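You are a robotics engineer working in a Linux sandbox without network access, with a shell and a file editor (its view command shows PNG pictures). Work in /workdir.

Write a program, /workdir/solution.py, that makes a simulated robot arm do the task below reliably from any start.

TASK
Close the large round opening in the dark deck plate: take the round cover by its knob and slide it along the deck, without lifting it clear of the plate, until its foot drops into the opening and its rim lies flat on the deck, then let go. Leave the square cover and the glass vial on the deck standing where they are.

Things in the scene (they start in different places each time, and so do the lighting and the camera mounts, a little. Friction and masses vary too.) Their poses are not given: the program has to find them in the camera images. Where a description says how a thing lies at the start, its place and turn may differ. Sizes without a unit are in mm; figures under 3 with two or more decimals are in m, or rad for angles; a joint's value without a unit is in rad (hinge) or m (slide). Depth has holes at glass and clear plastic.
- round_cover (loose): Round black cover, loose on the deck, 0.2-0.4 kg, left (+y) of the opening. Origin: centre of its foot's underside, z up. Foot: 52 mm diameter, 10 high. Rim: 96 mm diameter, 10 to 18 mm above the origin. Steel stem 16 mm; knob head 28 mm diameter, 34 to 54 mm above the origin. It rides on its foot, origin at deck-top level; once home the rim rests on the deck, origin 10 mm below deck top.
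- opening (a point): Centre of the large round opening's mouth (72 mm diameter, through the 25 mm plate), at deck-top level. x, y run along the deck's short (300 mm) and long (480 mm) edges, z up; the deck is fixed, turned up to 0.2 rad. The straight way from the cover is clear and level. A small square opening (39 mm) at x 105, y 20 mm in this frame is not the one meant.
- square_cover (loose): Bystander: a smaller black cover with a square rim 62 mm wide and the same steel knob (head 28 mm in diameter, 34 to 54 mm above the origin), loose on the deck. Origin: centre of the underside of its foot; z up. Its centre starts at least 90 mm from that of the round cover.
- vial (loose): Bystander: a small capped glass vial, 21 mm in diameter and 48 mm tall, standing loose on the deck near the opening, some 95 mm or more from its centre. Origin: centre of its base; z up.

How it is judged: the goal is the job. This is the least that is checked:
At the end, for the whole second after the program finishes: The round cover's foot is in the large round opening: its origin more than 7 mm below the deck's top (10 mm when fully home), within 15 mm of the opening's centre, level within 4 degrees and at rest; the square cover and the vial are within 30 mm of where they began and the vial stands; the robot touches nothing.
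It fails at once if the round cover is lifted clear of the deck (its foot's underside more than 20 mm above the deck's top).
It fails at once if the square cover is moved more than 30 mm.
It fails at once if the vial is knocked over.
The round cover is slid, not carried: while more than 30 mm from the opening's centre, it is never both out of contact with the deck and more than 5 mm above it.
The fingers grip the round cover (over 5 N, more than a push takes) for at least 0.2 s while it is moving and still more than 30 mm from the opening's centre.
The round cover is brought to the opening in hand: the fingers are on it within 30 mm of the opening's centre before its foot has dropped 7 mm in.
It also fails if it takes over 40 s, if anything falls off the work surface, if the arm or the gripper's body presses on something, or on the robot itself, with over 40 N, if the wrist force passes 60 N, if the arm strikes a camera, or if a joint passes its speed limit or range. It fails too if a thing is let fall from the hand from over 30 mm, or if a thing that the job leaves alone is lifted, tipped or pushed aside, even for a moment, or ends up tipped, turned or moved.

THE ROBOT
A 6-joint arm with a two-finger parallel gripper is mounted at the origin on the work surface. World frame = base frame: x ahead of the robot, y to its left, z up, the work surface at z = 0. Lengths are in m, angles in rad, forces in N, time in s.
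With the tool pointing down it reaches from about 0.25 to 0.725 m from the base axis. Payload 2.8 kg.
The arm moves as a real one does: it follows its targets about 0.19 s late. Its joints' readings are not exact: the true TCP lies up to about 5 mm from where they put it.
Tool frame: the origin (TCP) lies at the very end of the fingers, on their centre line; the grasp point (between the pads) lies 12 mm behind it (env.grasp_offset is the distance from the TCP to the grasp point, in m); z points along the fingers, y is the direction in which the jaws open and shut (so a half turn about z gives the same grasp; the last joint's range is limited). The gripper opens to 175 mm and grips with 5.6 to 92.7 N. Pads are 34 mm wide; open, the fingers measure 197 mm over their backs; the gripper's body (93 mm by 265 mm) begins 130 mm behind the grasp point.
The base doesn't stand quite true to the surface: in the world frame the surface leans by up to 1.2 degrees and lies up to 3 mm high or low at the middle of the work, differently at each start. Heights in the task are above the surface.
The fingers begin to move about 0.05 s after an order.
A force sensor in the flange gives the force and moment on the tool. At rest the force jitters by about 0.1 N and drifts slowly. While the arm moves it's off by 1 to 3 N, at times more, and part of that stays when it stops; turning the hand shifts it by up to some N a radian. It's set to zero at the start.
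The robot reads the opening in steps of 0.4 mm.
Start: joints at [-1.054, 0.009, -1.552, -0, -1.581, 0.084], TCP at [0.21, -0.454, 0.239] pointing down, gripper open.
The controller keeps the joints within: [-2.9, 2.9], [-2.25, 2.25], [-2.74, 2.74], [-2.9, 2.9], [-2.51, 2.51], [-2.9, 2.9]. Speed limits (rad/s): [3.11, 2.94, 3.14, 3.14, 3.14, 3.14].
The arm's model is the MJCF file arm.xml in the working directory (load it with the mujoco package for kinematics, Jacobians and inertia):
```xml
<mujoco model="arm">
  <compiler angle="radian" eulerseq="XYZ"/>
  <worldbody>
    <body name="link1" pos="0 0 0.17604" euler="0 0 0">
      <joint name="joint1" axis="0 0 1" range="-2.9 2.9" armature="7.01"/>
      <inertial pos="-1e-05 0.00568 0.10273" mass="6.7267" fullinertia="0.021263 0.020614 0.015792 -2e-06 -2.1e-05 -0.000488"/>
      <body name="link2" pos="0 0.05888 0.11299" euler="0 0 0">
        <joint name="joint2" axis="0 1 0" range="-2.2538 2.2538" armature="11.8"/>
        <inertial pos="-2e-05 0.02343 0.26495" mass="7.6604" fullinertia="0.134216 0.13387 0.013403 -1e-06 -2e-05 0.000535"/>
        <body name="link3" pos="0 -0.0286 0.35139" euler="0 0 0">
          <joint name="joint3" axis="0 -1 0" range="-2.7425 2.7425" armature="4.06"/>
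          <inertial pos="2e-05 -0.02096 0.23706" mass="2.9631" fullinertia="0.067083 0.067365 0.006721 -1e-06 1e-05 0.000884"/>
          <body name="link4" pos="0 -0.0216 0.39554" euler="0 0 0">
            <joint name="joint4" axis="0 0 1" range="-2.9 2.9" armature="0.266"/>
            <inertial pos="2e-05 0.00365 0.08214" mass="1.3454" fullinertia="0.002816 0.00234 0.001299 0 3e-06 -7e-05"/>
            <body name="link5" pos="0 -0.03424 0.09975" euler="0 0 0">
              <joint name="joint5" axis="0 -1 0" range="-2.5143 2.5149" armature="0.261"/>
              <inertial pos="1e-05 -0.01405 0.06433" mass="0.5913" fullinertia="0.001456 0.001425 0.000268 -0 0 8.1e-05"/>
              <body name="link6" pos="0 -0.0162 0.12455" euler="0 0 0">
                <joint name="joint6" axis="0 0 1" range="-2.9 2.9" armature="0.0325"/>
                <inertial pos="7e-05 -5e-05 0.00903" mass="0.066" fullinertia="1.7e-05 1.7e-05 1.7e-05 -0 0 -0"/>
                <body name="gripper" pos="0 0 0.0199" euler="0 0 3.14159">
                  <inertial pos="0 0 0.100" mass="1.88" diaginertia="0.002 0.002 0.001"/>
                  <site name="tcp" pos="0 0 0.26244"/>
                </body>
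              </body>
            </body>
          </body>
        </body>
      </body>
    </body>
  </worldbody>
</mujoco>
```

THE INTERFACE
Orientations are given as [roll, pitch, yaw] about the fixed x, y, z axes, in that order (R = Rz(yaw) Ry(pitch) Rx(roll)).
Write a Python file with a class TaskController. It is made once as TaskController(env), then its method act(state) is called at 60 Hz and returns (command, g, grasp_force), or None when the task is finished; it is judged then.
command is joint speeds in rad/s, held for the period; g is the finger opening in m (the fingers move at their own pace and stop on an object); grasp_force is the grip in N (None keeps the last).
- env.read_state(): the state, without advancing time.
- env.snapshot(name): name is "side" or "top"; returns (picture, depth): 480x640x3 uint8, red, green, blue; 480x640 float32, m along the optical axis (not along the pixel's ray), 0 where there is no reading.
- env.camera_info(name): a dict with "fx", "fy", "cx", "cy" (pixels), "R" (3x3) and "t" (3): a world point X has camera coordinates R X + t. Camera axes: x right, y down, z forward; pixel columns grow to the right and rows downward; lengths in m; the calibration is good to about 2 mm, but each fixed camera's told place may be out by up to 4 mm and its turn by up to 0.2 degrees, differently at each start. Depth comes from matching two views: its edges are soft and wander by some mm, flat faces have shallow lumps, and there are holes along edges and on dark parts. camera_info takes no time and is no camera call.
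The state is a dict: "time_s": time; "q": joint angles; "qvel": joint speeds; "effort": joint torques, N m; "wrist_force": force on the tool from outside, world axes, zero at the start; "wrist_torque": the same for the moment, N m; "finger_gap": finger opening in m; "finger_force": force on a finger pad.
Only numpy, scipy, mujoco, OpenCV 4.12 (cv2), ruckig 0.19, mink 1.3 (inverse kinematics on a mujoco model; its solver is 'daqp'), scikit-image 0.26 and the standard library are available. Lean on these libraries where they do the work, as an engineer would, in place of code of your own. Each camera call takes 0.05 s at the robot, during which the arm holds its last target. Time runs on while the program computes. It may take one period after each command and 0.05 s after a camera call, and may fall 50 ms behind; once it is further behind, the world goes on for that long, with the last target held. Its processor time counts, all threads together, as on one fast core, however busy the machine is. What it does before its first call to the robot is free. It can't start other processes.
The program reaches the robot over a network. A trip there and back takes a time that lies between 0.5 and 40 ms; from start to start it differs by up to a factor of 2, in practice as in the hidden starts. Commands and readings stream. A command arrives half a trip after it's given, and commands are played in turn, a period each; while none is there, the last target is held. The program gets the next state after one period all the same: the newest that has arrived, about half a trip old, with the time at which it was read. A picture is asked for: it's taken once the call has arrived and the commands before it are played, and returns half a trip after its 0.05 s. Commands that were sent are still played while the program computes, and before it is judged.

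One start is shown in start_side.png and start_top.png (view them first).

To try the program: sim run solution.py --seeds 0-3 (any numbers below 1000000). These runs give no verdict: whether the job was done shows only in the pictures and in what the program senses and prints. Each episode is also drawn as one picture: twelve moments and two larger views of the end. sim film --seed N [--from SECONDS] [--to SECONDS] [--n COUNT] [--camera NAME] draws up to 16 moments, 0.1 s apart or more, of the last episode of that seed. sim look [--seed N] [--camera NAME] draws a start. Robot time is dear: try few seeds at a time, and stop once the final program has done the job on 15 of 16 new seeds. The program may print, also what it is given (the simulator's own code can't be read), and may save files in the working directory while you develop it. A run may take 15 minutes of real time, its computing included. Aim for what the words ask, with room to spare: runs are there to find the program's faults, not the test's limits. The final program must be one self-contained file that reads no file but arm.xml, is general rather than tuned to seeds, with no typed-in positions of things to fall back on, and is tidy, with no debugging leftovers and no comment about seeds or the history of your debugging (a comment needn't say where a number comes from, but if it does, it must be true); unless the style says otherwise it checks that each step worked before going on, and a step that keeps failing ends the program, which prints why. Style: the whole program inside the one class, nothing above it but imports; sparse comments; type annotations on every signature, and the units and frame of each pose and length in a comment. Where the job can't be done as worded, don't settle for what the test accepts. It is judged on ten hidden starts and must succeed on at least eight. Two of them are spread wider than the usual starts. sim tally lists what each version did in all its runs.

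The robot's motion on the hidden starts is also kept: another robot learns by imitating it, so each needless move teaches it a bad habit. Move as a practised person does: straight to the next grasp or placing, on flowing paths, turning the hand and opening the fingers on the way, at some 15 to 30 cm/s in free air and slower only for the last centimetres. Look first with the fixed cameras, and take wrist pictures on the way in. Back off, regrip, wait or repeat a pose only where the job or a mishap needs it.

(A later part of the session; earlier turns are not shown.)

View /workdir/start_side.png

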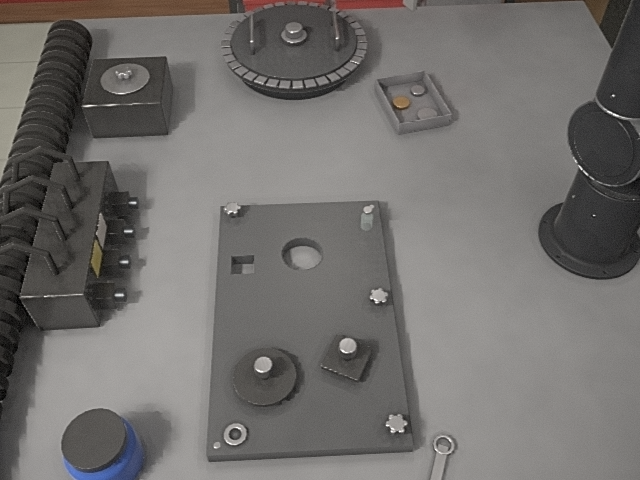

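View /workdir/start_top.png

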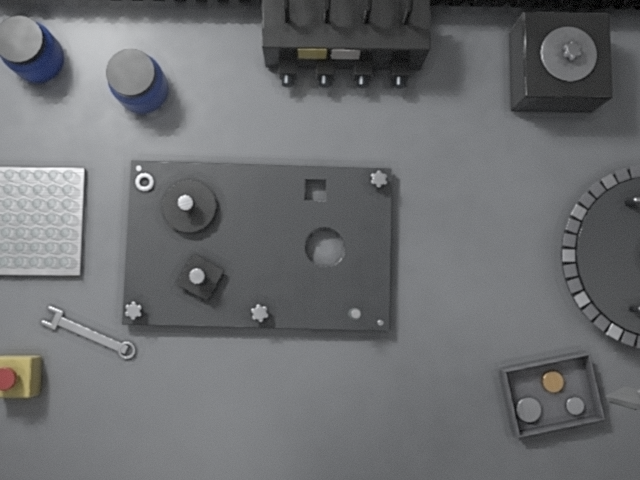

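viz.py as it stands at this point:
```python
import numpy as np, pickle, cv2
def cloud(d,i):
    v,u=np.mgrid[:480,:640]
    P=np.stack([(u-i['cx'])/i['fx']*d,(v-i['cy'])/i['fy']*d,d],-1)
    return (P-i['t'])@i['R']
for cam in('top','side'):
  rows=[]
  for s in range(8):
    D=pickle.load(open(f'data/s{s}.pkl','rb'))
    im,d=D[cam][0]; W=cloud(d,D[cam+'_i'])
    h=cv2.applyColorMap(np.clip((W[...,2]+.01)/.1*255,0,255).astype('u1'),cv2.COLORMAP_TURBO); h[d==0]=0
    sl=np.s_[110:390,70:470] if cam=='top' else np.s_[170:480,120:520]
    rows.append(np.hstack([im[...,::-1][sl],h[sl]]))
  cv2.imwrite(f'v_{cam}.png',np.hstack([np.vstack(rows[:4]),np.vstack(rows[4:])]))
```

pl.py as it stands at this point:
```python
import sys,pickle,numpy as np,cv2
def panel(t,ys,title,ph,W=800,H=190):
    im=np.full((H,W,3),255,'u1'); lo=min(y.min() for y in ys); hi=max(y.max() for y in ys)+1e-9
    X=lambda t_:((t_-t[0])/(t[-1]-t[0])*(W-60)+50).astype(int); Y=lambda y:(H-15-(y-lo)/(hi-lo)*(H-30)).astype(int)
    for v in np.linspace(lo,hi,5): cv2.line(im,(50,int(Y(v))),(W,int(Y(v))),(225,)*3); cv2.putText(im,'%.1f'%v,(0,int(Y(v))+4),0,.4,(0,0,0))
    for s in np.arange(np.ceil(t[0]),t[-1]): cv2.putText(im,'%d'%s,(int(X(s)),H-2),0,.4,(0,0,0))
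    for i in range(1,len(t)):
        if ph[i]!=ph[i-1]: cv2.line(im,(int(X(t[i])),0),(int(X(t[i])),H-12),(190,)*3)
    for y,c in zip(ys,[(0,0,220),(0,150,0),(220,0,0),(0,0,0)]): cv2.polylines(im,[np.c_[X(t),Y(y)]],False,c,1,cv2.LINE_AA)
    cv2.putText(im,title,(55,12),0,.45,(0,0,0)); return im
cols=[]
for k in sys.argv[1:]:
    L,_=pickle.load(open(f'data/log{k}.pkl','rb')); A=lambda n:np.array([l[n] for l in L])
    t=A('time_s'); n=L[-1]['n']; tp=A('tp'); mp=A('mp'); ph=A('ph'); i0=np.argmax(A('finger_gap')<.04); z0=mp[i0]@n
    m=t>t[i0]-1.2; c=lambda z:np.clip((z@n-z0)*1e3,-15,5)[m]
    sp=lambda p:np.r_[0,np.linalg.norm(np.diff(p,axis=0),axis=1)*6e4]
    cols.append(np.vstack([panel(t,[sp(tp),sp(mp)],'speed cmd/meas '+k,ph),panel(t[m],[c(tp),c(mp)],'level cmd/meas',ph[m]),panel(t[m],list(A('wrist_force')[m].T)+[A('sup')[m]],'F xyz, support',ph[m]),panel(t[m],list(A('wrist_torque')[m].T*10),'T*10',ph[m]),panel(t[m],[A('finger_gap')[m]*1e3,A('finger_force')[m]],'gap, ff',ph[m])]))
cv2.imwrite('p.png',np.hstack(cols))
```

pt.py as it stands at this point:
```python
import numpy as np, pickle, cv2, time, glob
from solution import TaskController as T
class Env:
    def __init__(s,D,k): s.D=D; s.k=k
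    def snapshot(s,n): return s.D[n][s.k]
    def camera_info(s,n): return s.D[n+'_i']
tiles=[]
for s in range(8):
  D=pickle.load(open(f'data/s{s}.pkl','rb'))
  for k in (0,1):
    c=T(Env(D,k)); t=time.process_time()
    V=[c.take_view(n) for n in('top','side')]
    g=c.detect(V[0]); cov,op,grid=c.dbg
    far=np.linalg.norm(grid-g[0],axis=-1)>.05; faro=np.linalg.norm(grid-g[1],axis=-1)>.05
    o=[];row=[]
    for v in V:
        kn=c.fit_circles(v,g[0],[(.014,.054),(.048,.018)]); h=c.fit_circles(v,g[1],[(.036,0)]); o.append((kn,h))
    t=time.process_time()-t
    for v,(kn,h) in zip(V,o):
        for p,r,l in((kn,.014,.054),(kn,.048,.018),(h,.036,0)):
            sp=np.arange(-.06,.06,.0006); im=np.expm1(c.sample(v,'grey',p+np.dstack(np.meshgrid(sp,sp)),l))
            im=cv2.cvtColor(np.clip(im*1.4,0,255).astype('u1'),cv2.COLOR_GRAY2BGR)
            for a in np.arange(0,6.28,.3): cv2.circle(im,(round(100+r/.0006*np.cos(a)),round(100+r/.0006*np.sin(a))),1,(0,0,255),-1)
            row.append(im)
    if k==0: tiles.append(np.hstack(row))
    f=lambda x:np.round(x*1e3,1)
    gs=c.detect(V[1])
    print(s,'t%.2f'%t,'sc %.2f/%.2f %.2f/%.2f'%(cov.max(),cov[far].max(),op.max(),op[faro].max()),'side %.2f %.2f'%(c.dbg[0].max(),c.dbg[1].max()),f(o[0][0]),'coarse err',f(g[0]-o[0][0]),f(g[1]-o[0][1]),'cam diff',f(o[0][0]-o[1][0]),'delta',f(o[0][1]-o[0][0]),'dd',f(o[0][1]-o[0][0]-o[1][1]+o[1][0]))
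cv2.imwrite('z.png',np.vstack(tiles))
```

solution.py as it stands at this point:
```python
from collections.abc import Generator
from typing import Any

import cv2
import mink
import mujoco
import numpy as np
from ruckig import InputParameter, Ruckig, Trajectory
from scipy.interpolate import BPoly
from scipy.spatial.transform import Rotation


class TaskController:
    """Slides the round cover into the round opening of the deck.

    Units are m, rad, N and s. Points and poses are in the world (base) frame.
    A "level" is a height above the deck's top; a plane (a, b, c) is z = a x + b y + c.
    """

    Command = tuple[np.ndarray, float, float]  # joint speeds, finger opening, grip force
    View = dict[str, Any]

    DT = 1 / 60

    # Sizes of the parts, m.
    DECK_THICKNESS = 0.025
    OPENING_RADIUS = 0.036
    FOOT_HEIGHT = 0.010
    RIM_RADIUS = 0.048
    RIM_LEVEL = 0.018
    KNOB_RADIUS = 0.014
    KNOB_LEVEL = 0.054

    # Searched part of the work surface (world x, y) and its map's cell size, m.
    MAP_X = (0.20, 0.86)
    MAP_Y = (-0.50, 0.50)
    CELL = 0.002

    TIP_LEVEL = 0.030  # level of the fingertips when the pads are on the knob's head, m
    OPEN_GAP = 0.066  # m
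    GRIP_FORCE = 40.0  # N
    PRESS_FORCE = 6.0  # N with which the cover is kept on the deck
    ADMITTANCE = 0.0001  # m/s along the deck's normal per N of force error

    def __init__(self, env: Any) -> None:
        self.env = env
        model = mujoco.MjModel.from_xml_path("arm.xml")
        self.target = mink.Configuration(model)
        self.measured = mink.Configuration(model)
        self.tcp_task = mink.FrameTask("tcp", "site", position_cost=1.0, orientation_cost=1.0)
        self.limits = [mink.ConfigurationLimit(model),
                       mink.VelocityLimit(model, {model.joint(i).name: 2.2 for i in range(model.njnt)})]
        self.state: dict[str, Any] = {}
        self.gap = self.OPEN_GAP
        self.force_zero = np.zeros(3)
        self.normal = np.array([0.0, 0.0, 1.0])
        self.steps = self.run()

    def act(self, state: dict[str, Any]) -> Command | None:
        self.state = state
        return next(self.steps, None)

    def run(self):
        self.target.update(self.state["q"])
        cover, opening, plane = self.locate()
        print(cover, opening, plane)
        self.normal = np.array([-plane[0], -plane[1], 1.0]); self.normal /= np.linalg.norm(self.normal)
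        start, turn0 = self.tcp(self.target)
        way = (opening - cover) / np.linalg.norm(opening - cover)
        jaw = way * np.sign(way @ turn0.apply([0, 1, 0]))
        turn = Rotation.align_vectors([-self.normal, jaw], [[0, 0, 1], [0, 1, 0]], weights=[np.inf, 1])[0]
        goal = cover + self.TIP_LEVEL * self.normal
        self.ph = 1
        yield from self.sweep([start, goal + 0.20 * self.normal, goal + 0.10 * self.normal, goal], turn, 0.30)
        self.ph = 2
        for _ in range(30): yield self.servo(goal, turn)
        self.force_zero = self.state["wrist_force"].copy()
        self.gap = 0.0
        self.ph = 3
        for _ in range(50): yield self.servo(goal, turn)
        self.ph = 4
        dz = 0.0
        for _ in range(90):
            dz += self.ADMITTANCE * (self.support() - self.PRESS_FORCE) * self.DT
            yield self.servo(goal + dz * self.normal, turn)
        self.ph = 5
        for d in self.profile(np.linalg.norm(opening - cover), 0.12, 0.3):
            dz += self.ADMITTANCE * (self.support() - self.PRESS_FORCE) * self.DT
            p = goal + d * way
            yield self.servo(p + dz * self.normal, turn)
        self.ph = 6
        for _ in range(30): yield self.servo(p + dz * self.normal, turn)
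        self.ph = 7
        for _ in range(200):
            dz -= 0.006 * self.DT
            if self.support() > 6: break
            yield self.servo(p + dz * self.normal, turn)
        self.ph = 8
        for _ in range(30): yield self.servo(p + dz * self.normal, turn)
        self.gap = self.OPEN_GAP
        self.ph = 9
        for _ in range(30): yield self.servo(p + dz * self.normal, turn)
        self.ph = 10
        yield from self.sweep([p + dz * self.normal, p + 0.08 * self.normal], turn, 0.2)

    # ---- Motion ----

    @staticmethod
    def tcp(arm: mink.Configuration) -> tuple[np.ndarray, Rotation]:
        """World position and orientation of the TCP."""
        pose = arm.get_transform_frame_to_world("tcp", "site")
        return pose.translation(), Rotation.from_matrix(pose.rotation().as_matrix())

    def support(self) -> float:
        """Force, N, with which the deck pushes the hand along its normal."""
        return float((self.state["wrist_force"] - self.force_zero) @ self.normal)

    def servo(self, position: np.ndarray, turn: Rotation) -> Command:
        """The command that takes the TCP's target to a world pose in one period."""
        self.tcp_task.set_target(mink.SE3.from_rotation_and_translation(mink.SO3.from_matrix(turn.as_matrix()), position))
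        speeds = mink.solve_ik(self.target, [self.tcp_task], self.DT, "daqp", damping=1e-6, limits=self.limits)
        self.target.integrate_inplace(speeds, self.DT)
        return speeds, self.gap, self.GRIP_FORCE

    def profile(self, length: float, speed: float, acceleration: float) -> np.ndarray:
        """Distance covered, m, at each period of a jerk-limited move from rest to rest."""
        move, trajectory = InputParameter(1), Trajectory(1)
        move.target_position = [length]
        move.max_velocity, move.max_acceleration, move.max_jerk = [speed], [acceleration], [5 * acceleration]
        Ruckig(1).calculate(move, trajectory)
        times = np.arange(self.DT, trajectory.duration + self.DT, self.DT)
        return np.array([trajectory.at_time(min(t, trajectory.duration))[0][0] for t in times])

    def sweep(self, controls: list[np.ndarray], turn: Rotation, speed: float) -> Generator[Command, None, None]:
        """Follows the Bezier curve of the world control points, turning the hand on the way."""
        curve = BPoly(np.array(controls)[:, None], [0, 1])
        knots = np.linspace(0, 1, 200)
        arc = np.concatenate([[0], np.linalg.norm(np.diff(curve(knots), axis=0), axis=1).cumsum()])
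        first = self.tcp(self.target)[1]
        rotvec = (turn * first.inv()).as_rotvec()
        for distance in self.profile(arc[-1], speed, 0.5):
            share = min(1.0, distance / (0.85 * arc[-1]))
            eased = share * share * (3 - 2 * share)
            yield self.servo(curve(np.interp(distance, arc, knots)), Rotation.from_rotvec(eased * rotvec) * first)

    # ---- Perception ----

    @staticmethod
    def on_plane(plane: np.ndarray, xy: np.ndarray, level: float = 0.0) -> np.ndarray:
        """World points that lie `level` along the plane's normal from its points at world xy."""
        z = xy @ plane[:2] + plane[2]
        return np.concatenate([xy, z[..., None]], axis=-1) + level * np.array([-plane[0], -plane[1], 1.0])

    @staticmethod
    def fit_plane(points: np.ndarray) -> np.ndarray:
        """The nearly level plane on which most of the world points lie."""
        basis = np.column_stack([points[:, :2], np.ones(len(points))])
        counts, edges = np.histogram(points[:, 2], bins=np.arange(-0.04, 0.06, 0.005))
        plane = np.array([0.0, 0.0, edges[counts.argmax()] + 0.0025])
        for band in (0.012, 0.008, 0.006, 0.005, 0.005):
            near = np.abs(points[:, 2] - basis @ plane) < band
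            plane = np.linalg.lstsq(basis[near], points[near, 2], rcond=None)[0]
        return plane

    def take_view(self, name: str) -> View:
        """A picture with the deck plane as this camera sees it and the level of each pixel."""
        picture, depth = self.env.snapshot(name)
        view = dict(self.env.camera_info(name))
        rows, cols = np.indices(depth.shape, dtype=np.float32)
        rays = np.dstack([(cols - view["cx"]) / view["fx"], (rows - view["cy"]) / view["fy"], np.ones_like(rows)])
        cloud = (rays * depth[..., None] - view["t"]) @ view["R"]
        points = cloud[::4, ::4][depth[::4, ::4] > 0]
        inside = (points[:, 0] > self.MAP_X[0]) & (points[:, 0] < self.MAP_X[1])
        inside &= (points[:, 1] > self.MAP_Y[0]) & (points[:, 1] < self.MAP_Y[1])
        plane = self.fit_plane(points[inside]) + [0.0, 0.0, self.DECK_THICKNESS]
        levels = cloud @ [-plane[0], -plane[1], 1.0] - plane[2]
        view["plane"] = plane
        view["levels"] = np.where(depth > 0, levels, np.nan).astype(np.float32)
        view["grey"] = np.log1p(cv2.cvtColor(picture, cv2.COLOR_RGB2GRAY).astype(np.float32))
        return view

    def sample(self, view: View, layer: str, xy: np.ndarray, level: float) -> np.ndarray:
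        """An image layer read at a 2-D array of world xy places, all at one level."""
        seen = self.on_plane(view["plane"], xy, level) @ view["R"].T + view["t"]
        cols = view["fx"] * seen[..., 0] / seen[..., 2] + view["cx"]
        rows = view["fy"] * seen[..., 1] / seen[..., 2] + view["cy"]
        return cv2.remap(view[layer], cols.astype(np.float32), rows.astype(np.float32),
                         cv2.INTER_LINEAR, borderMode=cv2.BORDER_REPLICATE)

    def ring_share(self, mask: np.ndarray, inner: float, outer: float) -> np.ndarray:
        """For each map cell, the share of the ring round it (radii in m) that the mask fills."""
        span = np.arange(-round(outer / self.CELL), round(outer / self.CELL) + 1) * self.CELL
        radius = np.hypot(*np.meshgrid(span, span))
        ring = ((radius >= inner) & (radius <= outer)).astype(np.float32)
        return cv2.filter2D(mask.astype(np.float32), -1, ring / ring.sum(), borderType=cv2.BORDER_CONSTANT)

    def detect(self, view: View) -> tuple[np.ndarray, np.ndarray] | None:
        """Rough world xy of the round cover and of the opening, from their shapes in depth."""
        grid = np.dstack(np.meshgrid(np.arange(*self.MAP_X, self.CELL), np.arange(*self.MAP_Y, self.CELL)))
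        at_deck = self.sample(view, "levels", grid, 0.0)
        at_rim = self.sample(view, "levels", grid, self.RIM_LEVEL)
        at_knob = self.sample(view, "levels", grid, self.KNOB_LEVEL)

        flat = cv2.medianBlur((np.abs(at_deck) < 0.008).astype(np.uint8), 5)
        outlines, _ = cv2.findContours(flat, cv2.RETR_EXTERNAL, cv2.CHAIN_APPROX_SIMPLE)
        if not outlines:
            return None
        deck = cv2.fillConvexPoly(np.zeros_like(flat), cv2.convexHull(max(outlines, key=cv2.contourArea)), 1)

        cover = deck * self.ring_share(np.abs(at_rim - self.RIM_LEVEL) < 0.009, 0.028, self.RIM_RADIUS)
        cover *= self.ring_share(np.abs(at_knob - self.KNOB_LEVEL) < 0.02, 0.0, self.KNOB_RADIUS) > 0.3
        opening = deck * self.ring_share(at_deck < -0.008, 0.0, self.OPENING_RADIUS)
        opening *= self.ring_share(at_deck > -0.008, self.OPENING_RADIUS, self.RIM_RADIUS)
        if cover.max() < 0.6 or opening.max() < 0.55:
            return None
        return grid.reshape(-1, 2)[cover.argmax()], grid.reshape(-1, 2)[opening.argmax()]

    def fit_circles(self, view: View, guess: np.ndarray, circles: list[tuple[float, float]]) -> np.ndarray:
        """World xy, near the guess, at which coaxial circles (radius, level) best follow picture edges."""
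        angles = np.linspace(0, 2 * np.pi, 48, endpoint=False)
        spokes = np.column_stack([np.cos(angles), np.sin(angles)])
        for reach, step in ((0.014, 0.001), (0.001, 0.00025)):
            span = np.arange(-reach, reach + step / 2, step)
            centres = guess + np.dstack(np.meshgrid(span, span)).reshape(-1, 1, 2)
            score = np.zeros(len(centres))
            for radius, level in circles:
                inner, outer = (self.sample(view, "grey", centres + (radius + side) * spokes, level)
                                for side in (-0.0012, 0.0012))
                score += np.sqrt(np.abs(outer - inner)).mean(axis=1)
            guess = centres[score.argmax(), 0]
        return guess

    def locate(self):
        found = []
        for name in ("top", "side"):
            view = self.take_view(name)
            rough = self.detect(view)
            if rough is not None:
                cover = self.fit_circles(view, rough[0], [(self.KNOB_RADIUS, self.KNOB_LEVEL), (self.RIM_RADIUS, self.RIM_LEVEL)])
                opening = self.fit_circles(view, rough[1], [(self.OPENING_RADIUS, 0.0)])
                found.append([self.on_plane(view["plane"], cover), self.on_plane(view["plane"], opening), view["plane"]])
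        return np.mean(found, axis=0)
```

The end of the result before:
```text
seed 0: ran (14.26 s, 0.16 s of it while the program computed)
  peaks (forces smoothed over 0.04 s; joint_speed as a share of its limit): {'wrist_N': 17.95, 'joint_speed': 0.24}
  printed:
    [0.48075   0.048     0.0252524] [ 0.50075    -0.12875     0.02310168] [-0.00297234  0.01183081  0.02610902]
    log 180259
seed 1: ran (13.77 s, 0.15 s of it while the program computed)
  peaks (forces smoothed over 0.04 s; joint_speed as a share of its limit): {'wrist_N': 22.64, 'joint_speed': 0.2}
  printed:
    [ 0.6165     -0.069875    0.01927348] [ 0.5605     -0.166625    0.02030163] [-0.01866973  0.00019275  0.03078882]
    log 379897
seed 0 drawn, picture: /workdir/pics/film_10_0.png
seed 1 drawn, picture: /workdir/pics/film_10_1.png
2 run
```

```bash
cd /workdir; python pl.py 180259 379897
```

View /workdir/p.png

View /workdir/pics/film_10_0.png

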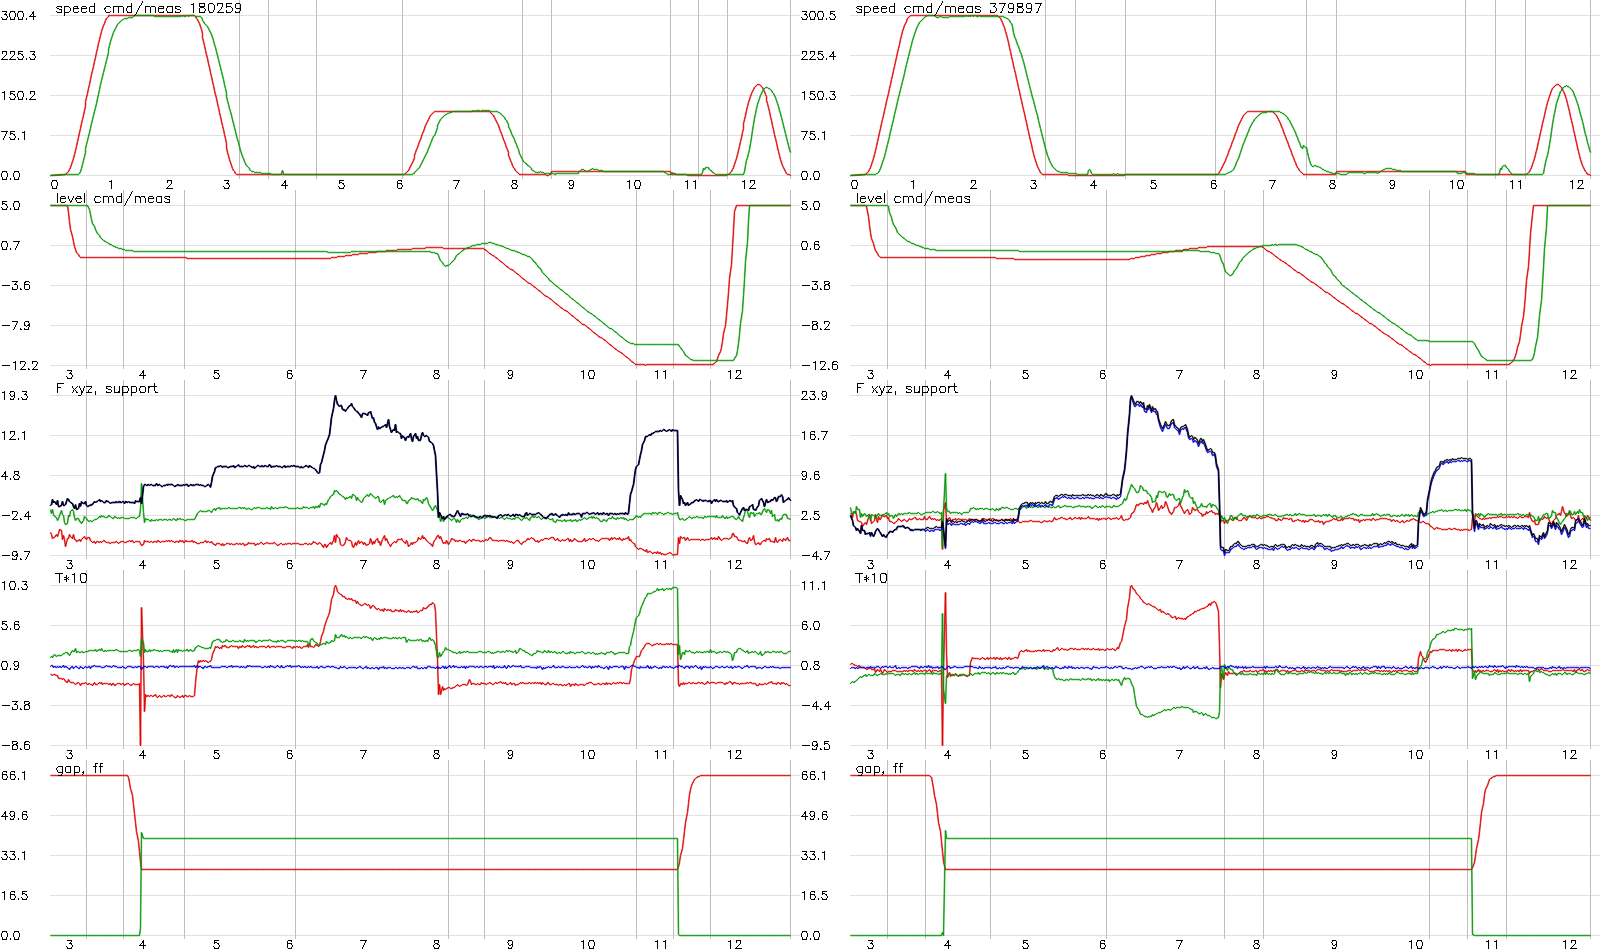

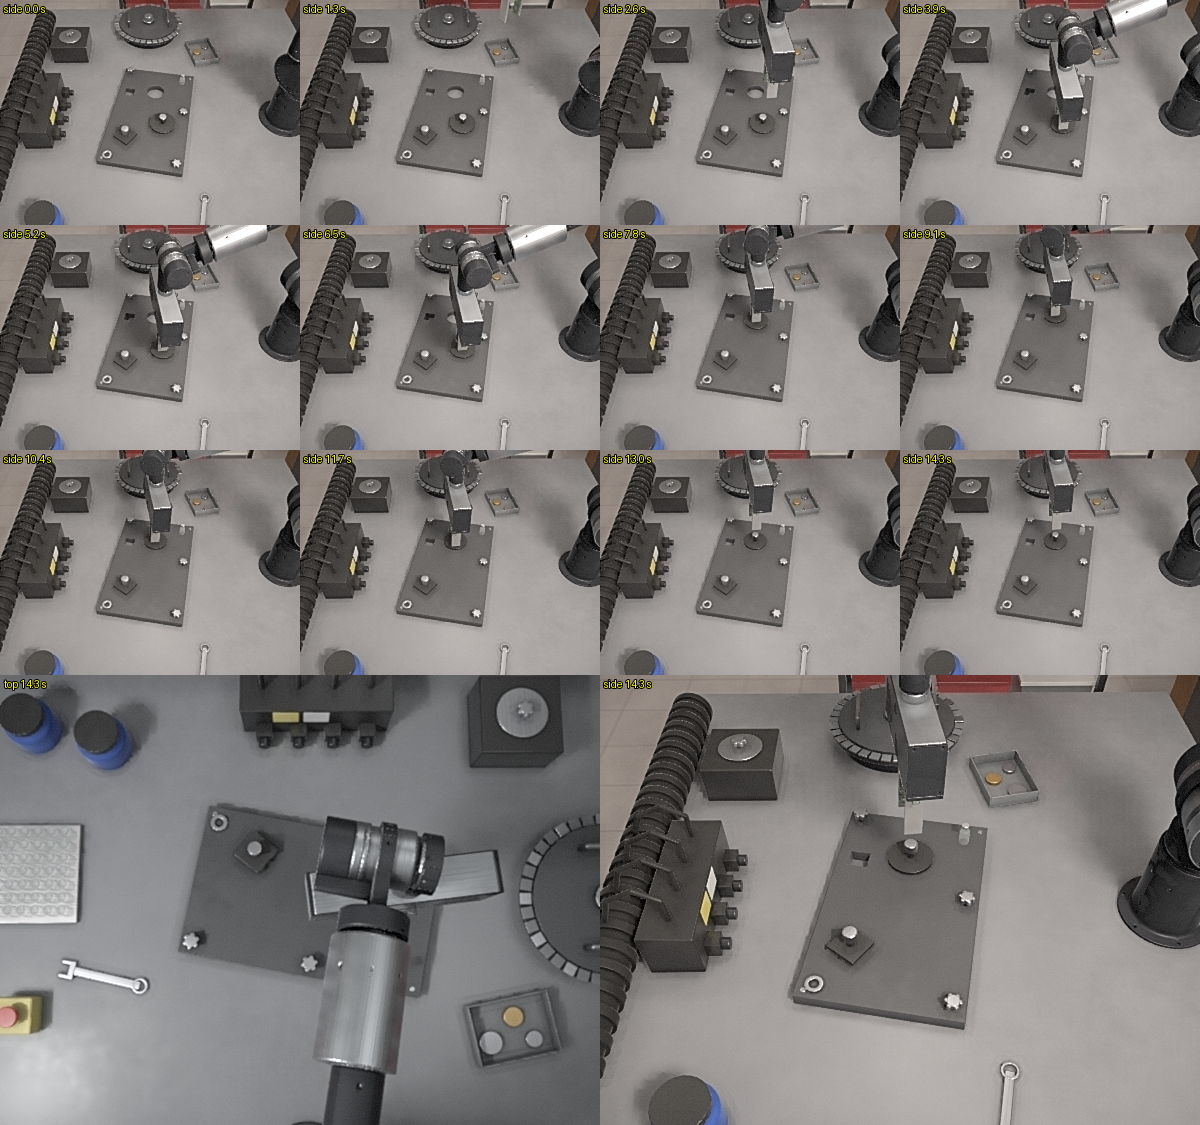

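```bash
cd /workdir; cat > solution.py <<'E'
from collections.abc import Callable, Iterator
from typing import Any

import cv2
import mink
import mujoco
import numpy as np
from ruckig import InputParameter, Ruckig, Trajectory
from scipy.interpolate import BPoly
from scipy.spatial.transform import Rotation


class TaskController:
    """Takes the round cover by its knob and slides it into the deck's round opening.

    Units are m, rad, N and s. All points, directions and poses are in the world (base) frame.
    A "level" is a height in m above the deck's top; a plane (a, b, c) is z = a x + b y + c.
    Steps are generators that yield one command per period and raise RuntimeError if they fail.
    """

    Command = tuple[np.ndarray, float, float]  # joint speeds (rad/s), finger opening (m), grip (N)
    View = dict[str, Any]

    DT = 1 / 60
    ATTEMPTS = 3

    # Sizes and levels of the parts, m; the cover's levels hold while it rides on its foot.
    DECK_THICKNESS = 0.025
    OPENING_RADIUS = 0.036
    FOOT_HEIGHT = 0.010
    RIM_RADIUS = 0.048
    RIM_LEVEL = 0.018
    KNOB_RADIUS = 0.014
    KNOB_LEVEL = 0.054

    # Searched part of the work surface (world x and y) and the cell size of its map, m.
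    MAP_X = (0.15, 0.90)
    MAP_Y = (-0.55, 0.55)
    CELL = 0.002

    TIP_LEVEL = 0.030  # level of the fingertips with the pads on the knob's head, m
    OPEN_GAP = 0.066  # m
    GRIP_FORCE = 40.0  # N
    PRESS_FORCE = 6.0  # N, keeps the cover on the deck
    TOUCH_FORCE = 1.5  # N, less support than this means the cover hangs in the hand
    JAM_FORCE = 30.0  # N
    ADMITTANCE = 0.00025  # m/s along the deck's normal per N of force error

    def __init__(self, env: Any) -> None:
        self.env = env
        model = mujoco.MjModel.from_xml_path("arm.xml")
        self.target = mink.Configuration(model)
        self.measured = mink.Configuration(model)
        self.tcp_task = mink.FrameTask("tcp", "site", position_cost=1.0, orientation_cost=1.0)
        joint_speeds = {model.joint(i).name: 2.2 for i in range(model.njnt)}  # rad/s
        self.limits = [mink.ConfigurationLimit(model), mink.VelocityLimit(model, joint_speeds)]
        self.state: dict[str, Any] = {}
        self.place = np.zeros(3)  # commanded TCP position, world, m
        self.turn = Rotation.identity()  # commanded TCP orientation, world
        self.gap = self.OPEN_GAP
        self.normal = np.array([0.0, 0.0, 1.0])  # of the deck, world
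        self.opening: np.ndarray | None = None  # centre of the mouth, world, m
        self.force_zero = np.zeros(3)
        self.steps = self.run()

    def act(self, state: dict[str, Any]) -> Command | None:
        self.state = state
        self.measured.update(state["q"])
        return next(self.steps, None)

    # ---- The job ----

    def run(self) -> Iterator[Command]:
        self.target.update(self.state["q"])
        self.place, self.turn = lookout, lookout_turn = self.tcp(self.target)
        for attempt in range(1, self.ATTEMPTS + 1):
            try:
                cover = self.locate()
                yield from self.reach(cover)
                yield from self.grip()
                yield from self.slide_home(self.opening - cover)
                yield from self.let_go()
            except RuntimeError as error:
                print(f"Attempt {attempt} failed: {error}.")
                if np.linalg.norm(self.place - lookout) > 0.001:
                    yield from self.withdraw(lookout, lookout_turn)
            else:
                yield from self.sweep([self.place, self.place + 0.07 * self.normal], self.turn, 0.2)
                self.confirm()
                return
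        print("Giving up: the opening is not closed.")

    def reach(self, cover: np.ndarray) -> Iterator[Command]:
        """One arc down onto the knob of the cover (origin in world, m), jaws along the way to slide."""
        swing = np.arctan2(cover[1], cover[0]) - np.arctan2(self.place[1], self.place[0])
        carried_jaws = (Rotation.from_euler("z", swing) * self.turn).apply([0, 1, 0])
        way = self.opening - cover
        jaws = way if way @ carried_jaws > 0 else -way
        turn = Rotation.align_vectors([-self.normal, jaws], [[0, 0, 1], [0, 1, 0]], weights=[np.inf, 1])[0]
        controls = [cover + (self.TIP_LEVEL + rise) * self.normal for rise in (0.2, 0.1, 0.0)]
        for command in self.sweep([self.place, *controls], turn, 0.3):
            if np.linalg.norm(self.state["wrist_force"]) > self.JAM_FORCE:
                raise RuntimeError("the hand met something on the way to the knob")
            yield command
        yield from self.hold_until(lambda: self.lag() < 0.003, 1.0, "the hand did not reach the knob")

    def grip(self) -> Iterator[Command]:
        self.gap = 0.0
        readings = []
        for command in self.hold_until(lambda: self.state["finger_force"] > 0.8 * self.GRIP_FORCE,
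                                       1.5, "the fingers closed on nothing"):
            if self.state["finger_gap"] > self.OPEN_GAP - 0.012:
                readings.append(self.state["wrist_force"])
            yield command
        self.check_grip()
        self.force_zero = np.median(readings[-5:], axis=0)

    def slide_home(self, shift: np.ndarray) -> Iterator[Command]:
        """Slides the gripped cover by `shift` (world, m) and sets it down in the opening."""
        length = float(np.linalg.norm(shift))
        way = shift / length
        end = self.place + shift
        riding = self.height(self.measured)
        self.place = self.place + (riding - self.height(self.target)) * self.normal
        for step in np.diff(self.profile(length, 0.15, 0.35), prepend=0.0):
            yield self.press(step * way)
            if (end - self.tcp(self.measured)[0]) @ way > 0.02 and self.support() > self.TOUCH_FORCE:
                riding = self.height(self.measured)
        for _ in range(round(0.4 / self.DT)):
            if self.support() < self.TOUCH_FORCE:
                break
            yield self.press(np.zeros(3))
        else:
            yield from self.feel_for_opening(way)
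        yield from self.lower(riding)

    def feel_for_opening(self, way: np.ndarray) -> Iterator[Command]:
        """Slides in a small spiral, first onward along `way` (world), until the deck's support ends."""
        print("The foot has not dropped; feeling for the opening.")
        across = np.cross(self.normal, way)
        growth, speed = 0.002, 0.015  # m/rad, m/s
        angle, offset = 0.0, np.zeros(3)
        while self.support() > self.TOUCH_FORCE:
            if growth * angle > 0.02:
                raise RuntimeError("the foot did not find the opening")
            angle += speed * self.DT / (growth * np.hypot(1.0, angle))
            onward = -growth * angle * (np.cos(angle) * way + np.sin(angle) * across)
            yield self.press(onward - offset)
            offset = onward

    def lower(self, riding: float) -> Iterator[Command]:
        """Lowers the foot until the rim bears; `riding` is the TCP's height (m) with the foot on the deck."""
        for step in np.diff(self.profile(self.height(self.target) - riding + self.FOOT_HEIGHT, 0.025, 0.2), prepend=0.0):
            if self.support() > self.PRESS_FORCE:
                break
            self.place = self.place - step * self.normal
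            yield self.servo()
        for _ in range(round(2.0 / self.DT)):
            if self.support() > self.TOUCH_FORCE and riding - self.height(self.measured) > 0.75 * self.FOOT_HEIGHT:
                return
            yield self.press(np.zeros(3))
        raise RuntimeError("the cover did not seat in the opening")

    def let_go(self) -> Iterator[Command]:
        self.gap = self.OPEN_GAP
        yield from self.hold_until(lambda: self.state["finger_gap"] > 2 * self.KNOB_RADIUS + 0.006,
                                   1.0, "the fingers did not open")

    def withdraw(self, lookout: np.ndarray, turn: Rotation) -> Iterator[Command]:
        """After a mishap: frees the knob and returns to the pose (world, m) that leaves the deck in view."""
        self.gap = self.OPEN_GAP
        for _ in range(round(0.3 / self.DT)):
            yield self.servo()
        yield from self.sweep([*(self.place + rise * self.normal for rise in (0.0, 0.1, 0.2)), lookout], turn, 0.3)

    def check_grip(self) -> None:
        if abs(self.state["finger_gap"] - 2 * self.KNOB_RADIUS) > 0.005:
            raise RuntimeError("the knob is not between the fingers")

    # ---- Motion ----

    @staticmethod
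    def tcp(arm: mink.Configuration) -> tuple[np.ndarray, Rotation]:
        """World position (m) and orientation of the TCP."""
        pose = arm.get_transform_frame_to_world("tcp", "site")
        return pose.translation(), Rotation.from_matrix(pose.rotation().as_matrix())

    def height(self, arm: mink.Configuration) -> float:
        """The TCP's distance (m) from the world origin along the deck's normal."""
        return float(self.tcp(arm)[0] @ self.normal)

    def lag(self) -> float:
        """Distance (m) from the TCP to its commanded place."""
        return float(np.linalg.norm(self.tcp(self.measured)[0] - self.place))

    def support(self) -> float:
        """Force (N) on the hand along the deck's normal, counted from just before the grip."""
        return float((self.state["wrist_force"] - self.force_zero) @ self.normal)

    def servo(self) -> Command:
        """The command that brings the arm's target to the commanded pose in one period."""
        rotation = mink.SO3.from_matrix(self.turn.as_matrix())
        self.tcp_task.set_target(mink.SE3.from_rotation_and_translation(rotation, self.place))
        speeds = mink.solve_ik(self.target, [self.tcp_task], self.DT, "daqp", damping=1e-5, limits=self.limits)
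        self.target.integrate_inplace(speeds, self.DT)
        return speeds, self.gap, self.GRIP_FORCE

    def press(self, step: np.ndarray) -> Command:
        """Moves the held cover by `step` (world, m) while keeping it lightly pressed on the deck."""
        self.check_grip()
        force = self.state["wrist_force"] - self.force_zero
        if np.linalg.norm(force - self.support() * self.normal) > self.JAM_FORCE:
            raise RuntimeError("the cover jammed")
        give = self.ADMITTANCE * (self.support() - self.PRESS_FORCE) * self.DT
        self.place = self.place + step + give * self.normal
        return self.servo()

    def hold_until(self, done: Callable[[], bool], timeout: float, failure: str) -> Iterator[Command]:
        deadline = self.state["time_s"] + timeout
        while not done():
            if self.state["time_s"] > deadline:
                raise RuntimeError(failure)
            yield self.servo()

    def profile(self, length: float, speed: float, acceleration: float) -> np.ndarray:
        """Distance covered (m) at each period of a jerk-limited move from rest to rest."""
        move, trajectory = InputParameter(1), Trajectory(1)
        move.target_position = [length]
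        move.max_velocity, move.max_acceleration, move.max_jerk = [speed], [acceleration], [6 * acceleration]
        Ruckig(1).calculate(move, trajectory)
        times = np.arange(self.DT, trajectory.duration + self.DT, self.DT)
        return np.array([trajectory.at_time(min(t, trajectory.duration))[0][0] for t in times])

    def sweep(self, controls: list[np.ndarray], turn: Rotation, speed: float) -> Iterator[Command]:
        """Follows the Bezier curve of the control points (world, m), turning the hand on the way."""
        curve = BPoly(np.array(controls)[:, None], [0, 1])
        knots = np.linspace(0, 1, 400)
        arc = np.concatenate([[0], np.linalg.norm(np.diff(curve(knots), axis=0), axis=1).cumsum()])
        first = self.turn
        rotvec = (turn * first.inv()).as_rotvec()
        for distance in self.profile(arc[-1], speed, 0.5):
            share = min(1.0, distance / (0.85 * arc[-1]))
            self.place = curve(np.interp(distance, arc, knots))
            self.turn = Rotation.from_rotvec(share * share * (3 - 2 * share) * rotvec) * first
            yield self.servo()

    # ---- Perception ----

    def locate(self) -> np.ndarray:
        """Returns the round cover's origin (world, m); also finds the opening and the deck's normal."""
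        views = [self.take_view(name) for name in ("top", "side")]
        plane = np.mean([view["plane"] for view in views], axis=0)
        self.normal = np.array([-plane[0], -plane[1], 1.0]) / np.hypot(1.0, np.hypot(*plane[:2]))
        covers, openings = zip(*(self.detect(view) for view in views))
        if self.opening is None:
            self.opening = self.on_plane(plane, self.agree(openings, "opening"))
        return self.on_plane(plane, self.agree(covers, "round cover"))

    def confirm(self) -> None:
        """Checks in the side camera that the rim lies on the deck over the opening."""
        angles = np.linspace(0, 2 * np.pi, 48, endpoint=False)
        ring = np.linspace(0.022, self.OPENING_RADIUS, 8)[:, None, None] * np.dstack([np.cos(angles), np.sin(angles)])
        seated = self.RIM_LEVEL - self.FOOT_HEIGHT
        level = np.nanmedian(self.sample(self.take_view("side"), "levels", self.opening[:2] + ring, seated))
        verdict = "The opening is closed" if abs(level - seated) < 0.005 else "The cover does not look seated"
        print(f"{verdict}: rim top {level * 1000:.1f} mm above the deck, {seated * 1000:.0f} mm when home.")

    @staticmethod
    def agree(sightings: tuple[np.ndarray | None, ...], name: str) -> np.ndarray:
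        """Mean world xy (m) of the sightings that match the first one."""
        seen = [xy for xy in sightings if xy is not None]
        if not seen:
            raise RuntimeError(f"the {name} was not found")
        return np.mean([xy for xy in seen if np.linalg.norm(xy - seen[0]) < 0.018], axis=0)

    def take_view(self, name: str) -> View:
        """A picture with its calibration, the deck plane as this camera sees it and each pixel's level."""
        picture, depth = self.env.snapshot(name)
        view = dict(self.env.camera_info(name))
        rows, cols = np.indices(depth.shape, dtype=np.float32)
        rays = np.dstack([(cols - view["cx"]) / view["fx"], (rows - view["cy"]) / view["fy"], np.ones_like(rows)])
        cloud = (rays * depth[..., None] - view["t"]) @ view["R"]
        points = cloud[::4, ::4][depth[::4, ::4] > 0]
        inside = (points[:, 0] > self.MAP_X[0]) & (points[:, 0] < self.MAP_X[1])
        inside &= (points[:, 1] > self.MAP_Y[0]) & (points[:, 1] < self.MAP_Y[1])
        plane = self.fit_surface(points[inside]) + [0.0, 0.0, self.DECK_THICKNESS]
        levels = cloud @ [-plane[0], -plane[1], 1.0] - plane[2]
        view["plane"] = plane
        view["levels"] = np.where(depth > 0, levels, np.nan).astype(np.float32)
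        view["grey"] = np.log1p(cv2.cvtColor(picture, cv2.COLOR_RGB2GRAY).astype(np.float32))
        return view

    @staticmethod
    def fit_surface(points: np.ndarray) -> np.ndarray:
        """The plane of the work surface, from world points (m) near z = 0."""
        basis = np.column_stack([points[:, :2], np.ones(len(points))])
        plane = np.zeros(3)
        for band in (0.014, 0.010, 0.007, 0.005, 0.005):
            near = np.abs(points[:, 2] - basis @ plane) < band
            plane = np.linalg.lstsq(basis[near], points[near, 2], rcond=None)[0]
        return plane

    def detect(self, view: View) -> tuple[np.ndarray | None, np.ndarray | None]:
        """World xy (m) of the round cover and of the opening: picked by depth, refined on picture edges."""
        grid = np.dstack(np.meshgrid(np.arange(*self.MAP_X, self.CELL), np.arange(*self.MAP_Y, self.CELL)))
        at_deck, at_rim, at_knob = (self.sample(view, "levels", grid, level) - level
                                    for level in (0.0, self.RIM_LEVEL, self.KNOB_LEVEL))
        flat = cv2.medianBlur((np.abs(at_deck) < 0.008).astype(np.uint8), 5)
        outlines, _ = cv2.findContours(flat, cv2.RETR_EXTERNAL, cv2.CHAIN_APPROX_SIMPLE)
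        if not outlines:
            return None, None
        deck = cv2.fillConvexPoly(np.zeros_like(flat), cv2.convexHull(max(outlines, key=cv2.contourArea)), 1)

        # Only the round cover's rim fills this ring; the square one covers less than half of it.
        cover = deck * self.ring_share(np.abs(at_rim) < 0.009, 2 * self.KNOB_RADIUS, self.RIM_RADIUS)
        cover *= self.ring_share(np.abs(at_knob) < 0.02, 0.0, self.KNOB_RADIUS) > 0.3
        opening = deck * self.ring_share(at_deck < -0.008, 0.0, self.OPENING_RADIUS)
        opening *= self.ring_share(at_deck > -0.008, self.OPENING_RADIUS, self.RIM_RADIUS)

        def best(score: np.ndarray, circles: list[tuple[float, float]]) -> np.ndarray | None:
            return self.fit_circles(view, grid.reshape(-1, 2)[score.argmax()], circles) if score.max() > 0.6 else None

        return (best(cover, [(self.KNOB_RADIUS, self.KNOB_LEVEL), (self.RIM_RADIUS, self.RIM_LEVEL)]),
                best(opening, [(self.OPENING_RADIUS, 0.0)]))

    def ring_share(self, mask: np.ndarray, inner: float, outer: float) -> np.ndarray:
        """For each map cell, the share of the ring round it (radii in m) that the mask fills."""
        span = np.arange(-round(outer / self.CELL), round(outer / self.CELL) + 1) * self.CELL
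        radius = np.hypot(*np.meshgrid(span, span))
        ring = ((radius >= inner) & (radius <= outer)).astype(np.float32)
        return cv2.filter2D(mask.astype(np.float32), -1, ring / ring.sum(), borderType=cv2.BORDER_CONSTANT)

    def fit_circles(self, view: View, guess: np.ndarray, circles: list[tuple[float, float]]) -> np.ndarray:
        """World xy (m) near the guess at which coaxial circles (radius, level) best follow picture edges."""
        angles = np.linspace(0, 2 * np.pi, 48, endpoint=False)
        spokes = np.column_stack([np.cos(angles), np.sin(angles)])
        for reach, step in ((0.010, 0.001), (0.001, 0.00025)):
            span = np.arange(-reach, reach + step / 2, step)
            centres = guess + np.dstack(np.meshgrid(span, span)).reshape(-1, 1, 2)
            score = np.zeros(len(centres))
            for radius, level in circles:
                inner, outer = (self.sample(view, "grey", centres + (radius + side) * spokes, level)
                                for side in (-0.0012, 0.0012))
                score += np.sqrt(np.abs(outer - inner)).mean(axis=1)
            guess = centres[score.argmax(), 0]
        return guess

    def sample(self, view: View, layer: str, xy: np.ndarray, level: float) -> np.ndarray:
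        """An image layer read at a 2-D array of world xy places (m), all at one level."""
        seen = self.on_plane(view["plane"], xy, level) @ view["R"].T + view["t"]
        cols = view["fx"] * seen[..., 0] / seen[..., 2] + view["cx"]
        rows = view["fy"] * seen[..., 1] / seen[..., 2] + view["cy"]
        return cv2.remap(view[layer], cols.astype(np.float32), rows.astype(np.float32),
                         cv2.INTER_LINEAR, borderMode=cv2.BORDER_REPLICATE)

    @staticmethod
    def on_plane(plane: np.ndarray, xy: np.ndarray, level: float = 0.0) -> np.ndarray:
        """World points (m) that lie `level` along the plane's normal from its points at world xy."""
        z = xy @ plane[:2] + plane[2]
        return np.concatenate([xy, z[..., None]], axis=-1) + level * np.array([-plane[0], -plane[1], 1.0])
E
sed -i 's/onward = -growth \* angle \* (np.cos(angle) \* way + np.sin(angle) \* across)/onward = growth * angle * (np.cos(angle) * way + np.sin(angle) * across)/' solution.py
cat > wrap.txt <<'E'

_Base = TaskController
class TaskController(_Base):
    def take_view(self,n):
        v=_Base.take_view(self,n)
        if not hasattr(self,'views'): self.views=[]
        self.views.append(v); return v
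    def act(self, st):
        import pickle
        if not hasattr(self,'log'): self.log=[]
        r=_Base.act(self,st)
        fr=[];g=self.steps
        while g is not None and hasattr(g,'gi_code'): fr.append(g.gi_code.co_name); g=g.gi_yieldfrom
        self.log.append(dict(st,ph='/'.join(fr[1:]),tp=self.tcp(self.target)[0].copy(),mp=self.tcp(self.measured)[0].copy(),tq=self.target.q.copy(),sup=self.support(),n=self.normal))
        if r is None:
            k=int(abs(self.env.camera_info('top')['t'][0])*1e7)
            pickle.dump((self.log,self.views),open(f'data/log{k}.pkl','wb')); print('log',k)
        return r
E
cat > pt.py <<'E'
import numpy as np, pickle, cv2, time
from solution import TaskController as T
from viz import cloud
class Env:
    def __init__(s,D,k): s.D=D; s.k=k
    def snapshot(s,n): return s.D[n][s.k]
    def camera_info(s,n): return s.D[n+'_i']
for s in range(8):
  D=pickle.load(open(f'data/s{s}.pkl','rb'))
  c=T(Env(D,0)); V=[c.take_view(n) for n in('top','side')]
  print([np.round(np.array(c.detect(v))*1e3,1).tolist() for v in V],[np.round(v['plane']*1e3,1) for v in V])
  W=cloud(D['top'][0][1],D['top_i']); ok=(D['top'][0][1]>0)&(W[...,0]>.35)&(W[...,0]<.9)&(abs(W[...,1])<.45)
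  print('  tallest clutter',np.percentile(W[ok][:,2],99.9).round(3))
E
python pt.py; cat solution.py wrap.txt > dev.py; sim run dev.py --seeds 2-4
```

```text
[[[483.8, 49.8], [503.3, -126.7]], [[478.0, 46.3], [498.3, -131.2]]] [array([-0.9, 12.7, 28.5]), array([-4. , 12.5, 22.9])]
  tallest clutter 0.108
[[[615.3, -65.2], [559.0, -161.2]], [[617.8, -74.5], [562.5, -171.7]]] [array([-18.4,   2.1,  31.6]), array([-18.9,  -2.1,  30. ])]
  tallest clutter 0.096
[[[621.5, 146.0], [611.0, -157.5]], [[623.3, 150.0], [613.3, -151.5]]] [array([ 6.8, 13.4, 19.3]), array([ 8.9, 14.4, 17.9])]
  tallest clutter 0.103
[[[650.8, -98.5], [587.8, -222.2]], [[648.8, -94.2], [587.0, -217.2]]] [array([20. ,  2.9,  8.7]), array([19.8,  1.4, 14.5])]
  tallest clutter 0.109
[[[640.5, 24.8], [541.8, -186.0]], [[644.3, 25.0], [547.3, -186.5]]] [array([-14.3,  -4.6,  36. ]), array([-14.3,  -2.1,  29. ])]
  tallest clutter 0.107
[[[564.0, 202.8], [469.8, -34.5]], [[565.8, 206.5], [472.0, -31.2]]] [array([-0.7, 17.3, 27.5]), array([-0.8, 18.7, 27.2])]
  tallest clutter 0.106
[[[587.8, 59.0], [482.5, -75.5]], [[590.0, 63.8], [484.0, -69.0]]] [array([-13.7,  -0.1,  33.4]), array([-13.1,   2.7,  36. ])]
  tallest clutter 0.103
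[[[516.8, 0.8], [460.0, -130.0]], [[519.0, 4.8], [462.8, -125.2]]] [array([11.4, 15.5, 15. ]), array([ 8.3, 15. , 23.6])]
  tallest clutter 0.105
seed 2: ran (10.47 s, 0.12 s of it while the program computed)
  peaks (forces smoothed over 0.04 s; joint_speed as a share of its limit): {'wrist_N': 13.02, 'joint_speed': 0.22}
  printed:
    The opening is closed: rim top 6.3 mm above the deck, 8 mm when home.
    log 73361
seed 3: ran (8.96 s, 0.12 s of it while the program computed)
  peaks (forces smoothed over 0.04 s; joint_speed as a share of its limit): {'wrist_N': 13.29, 'joint_speed': 0.19}
  printed:
    The opening is closed: rim top 9.4 mm above the deck, 8 mm when home.
    log 308201
seed 4: ran (9.8 s, 0.13 s of it while the program computed)
  peaks (forces smoothed over 0.04 s; joint_speed as a share of its limit): {'wrist_N': 13.49, 'joint_speed': 0.21}
  printed:
    The opening is closed: rim top 6.9 mm above the deck, 8 mm when home.
    log 275212
seed 2 drawn, picture: /workdir/pics/film_13_2.png
seed 3 drawn, picture: /workdir/pics/film_13_3.png
seed 4 drawn, picture: /workdir/pics/film_13_4.png
3 run
```

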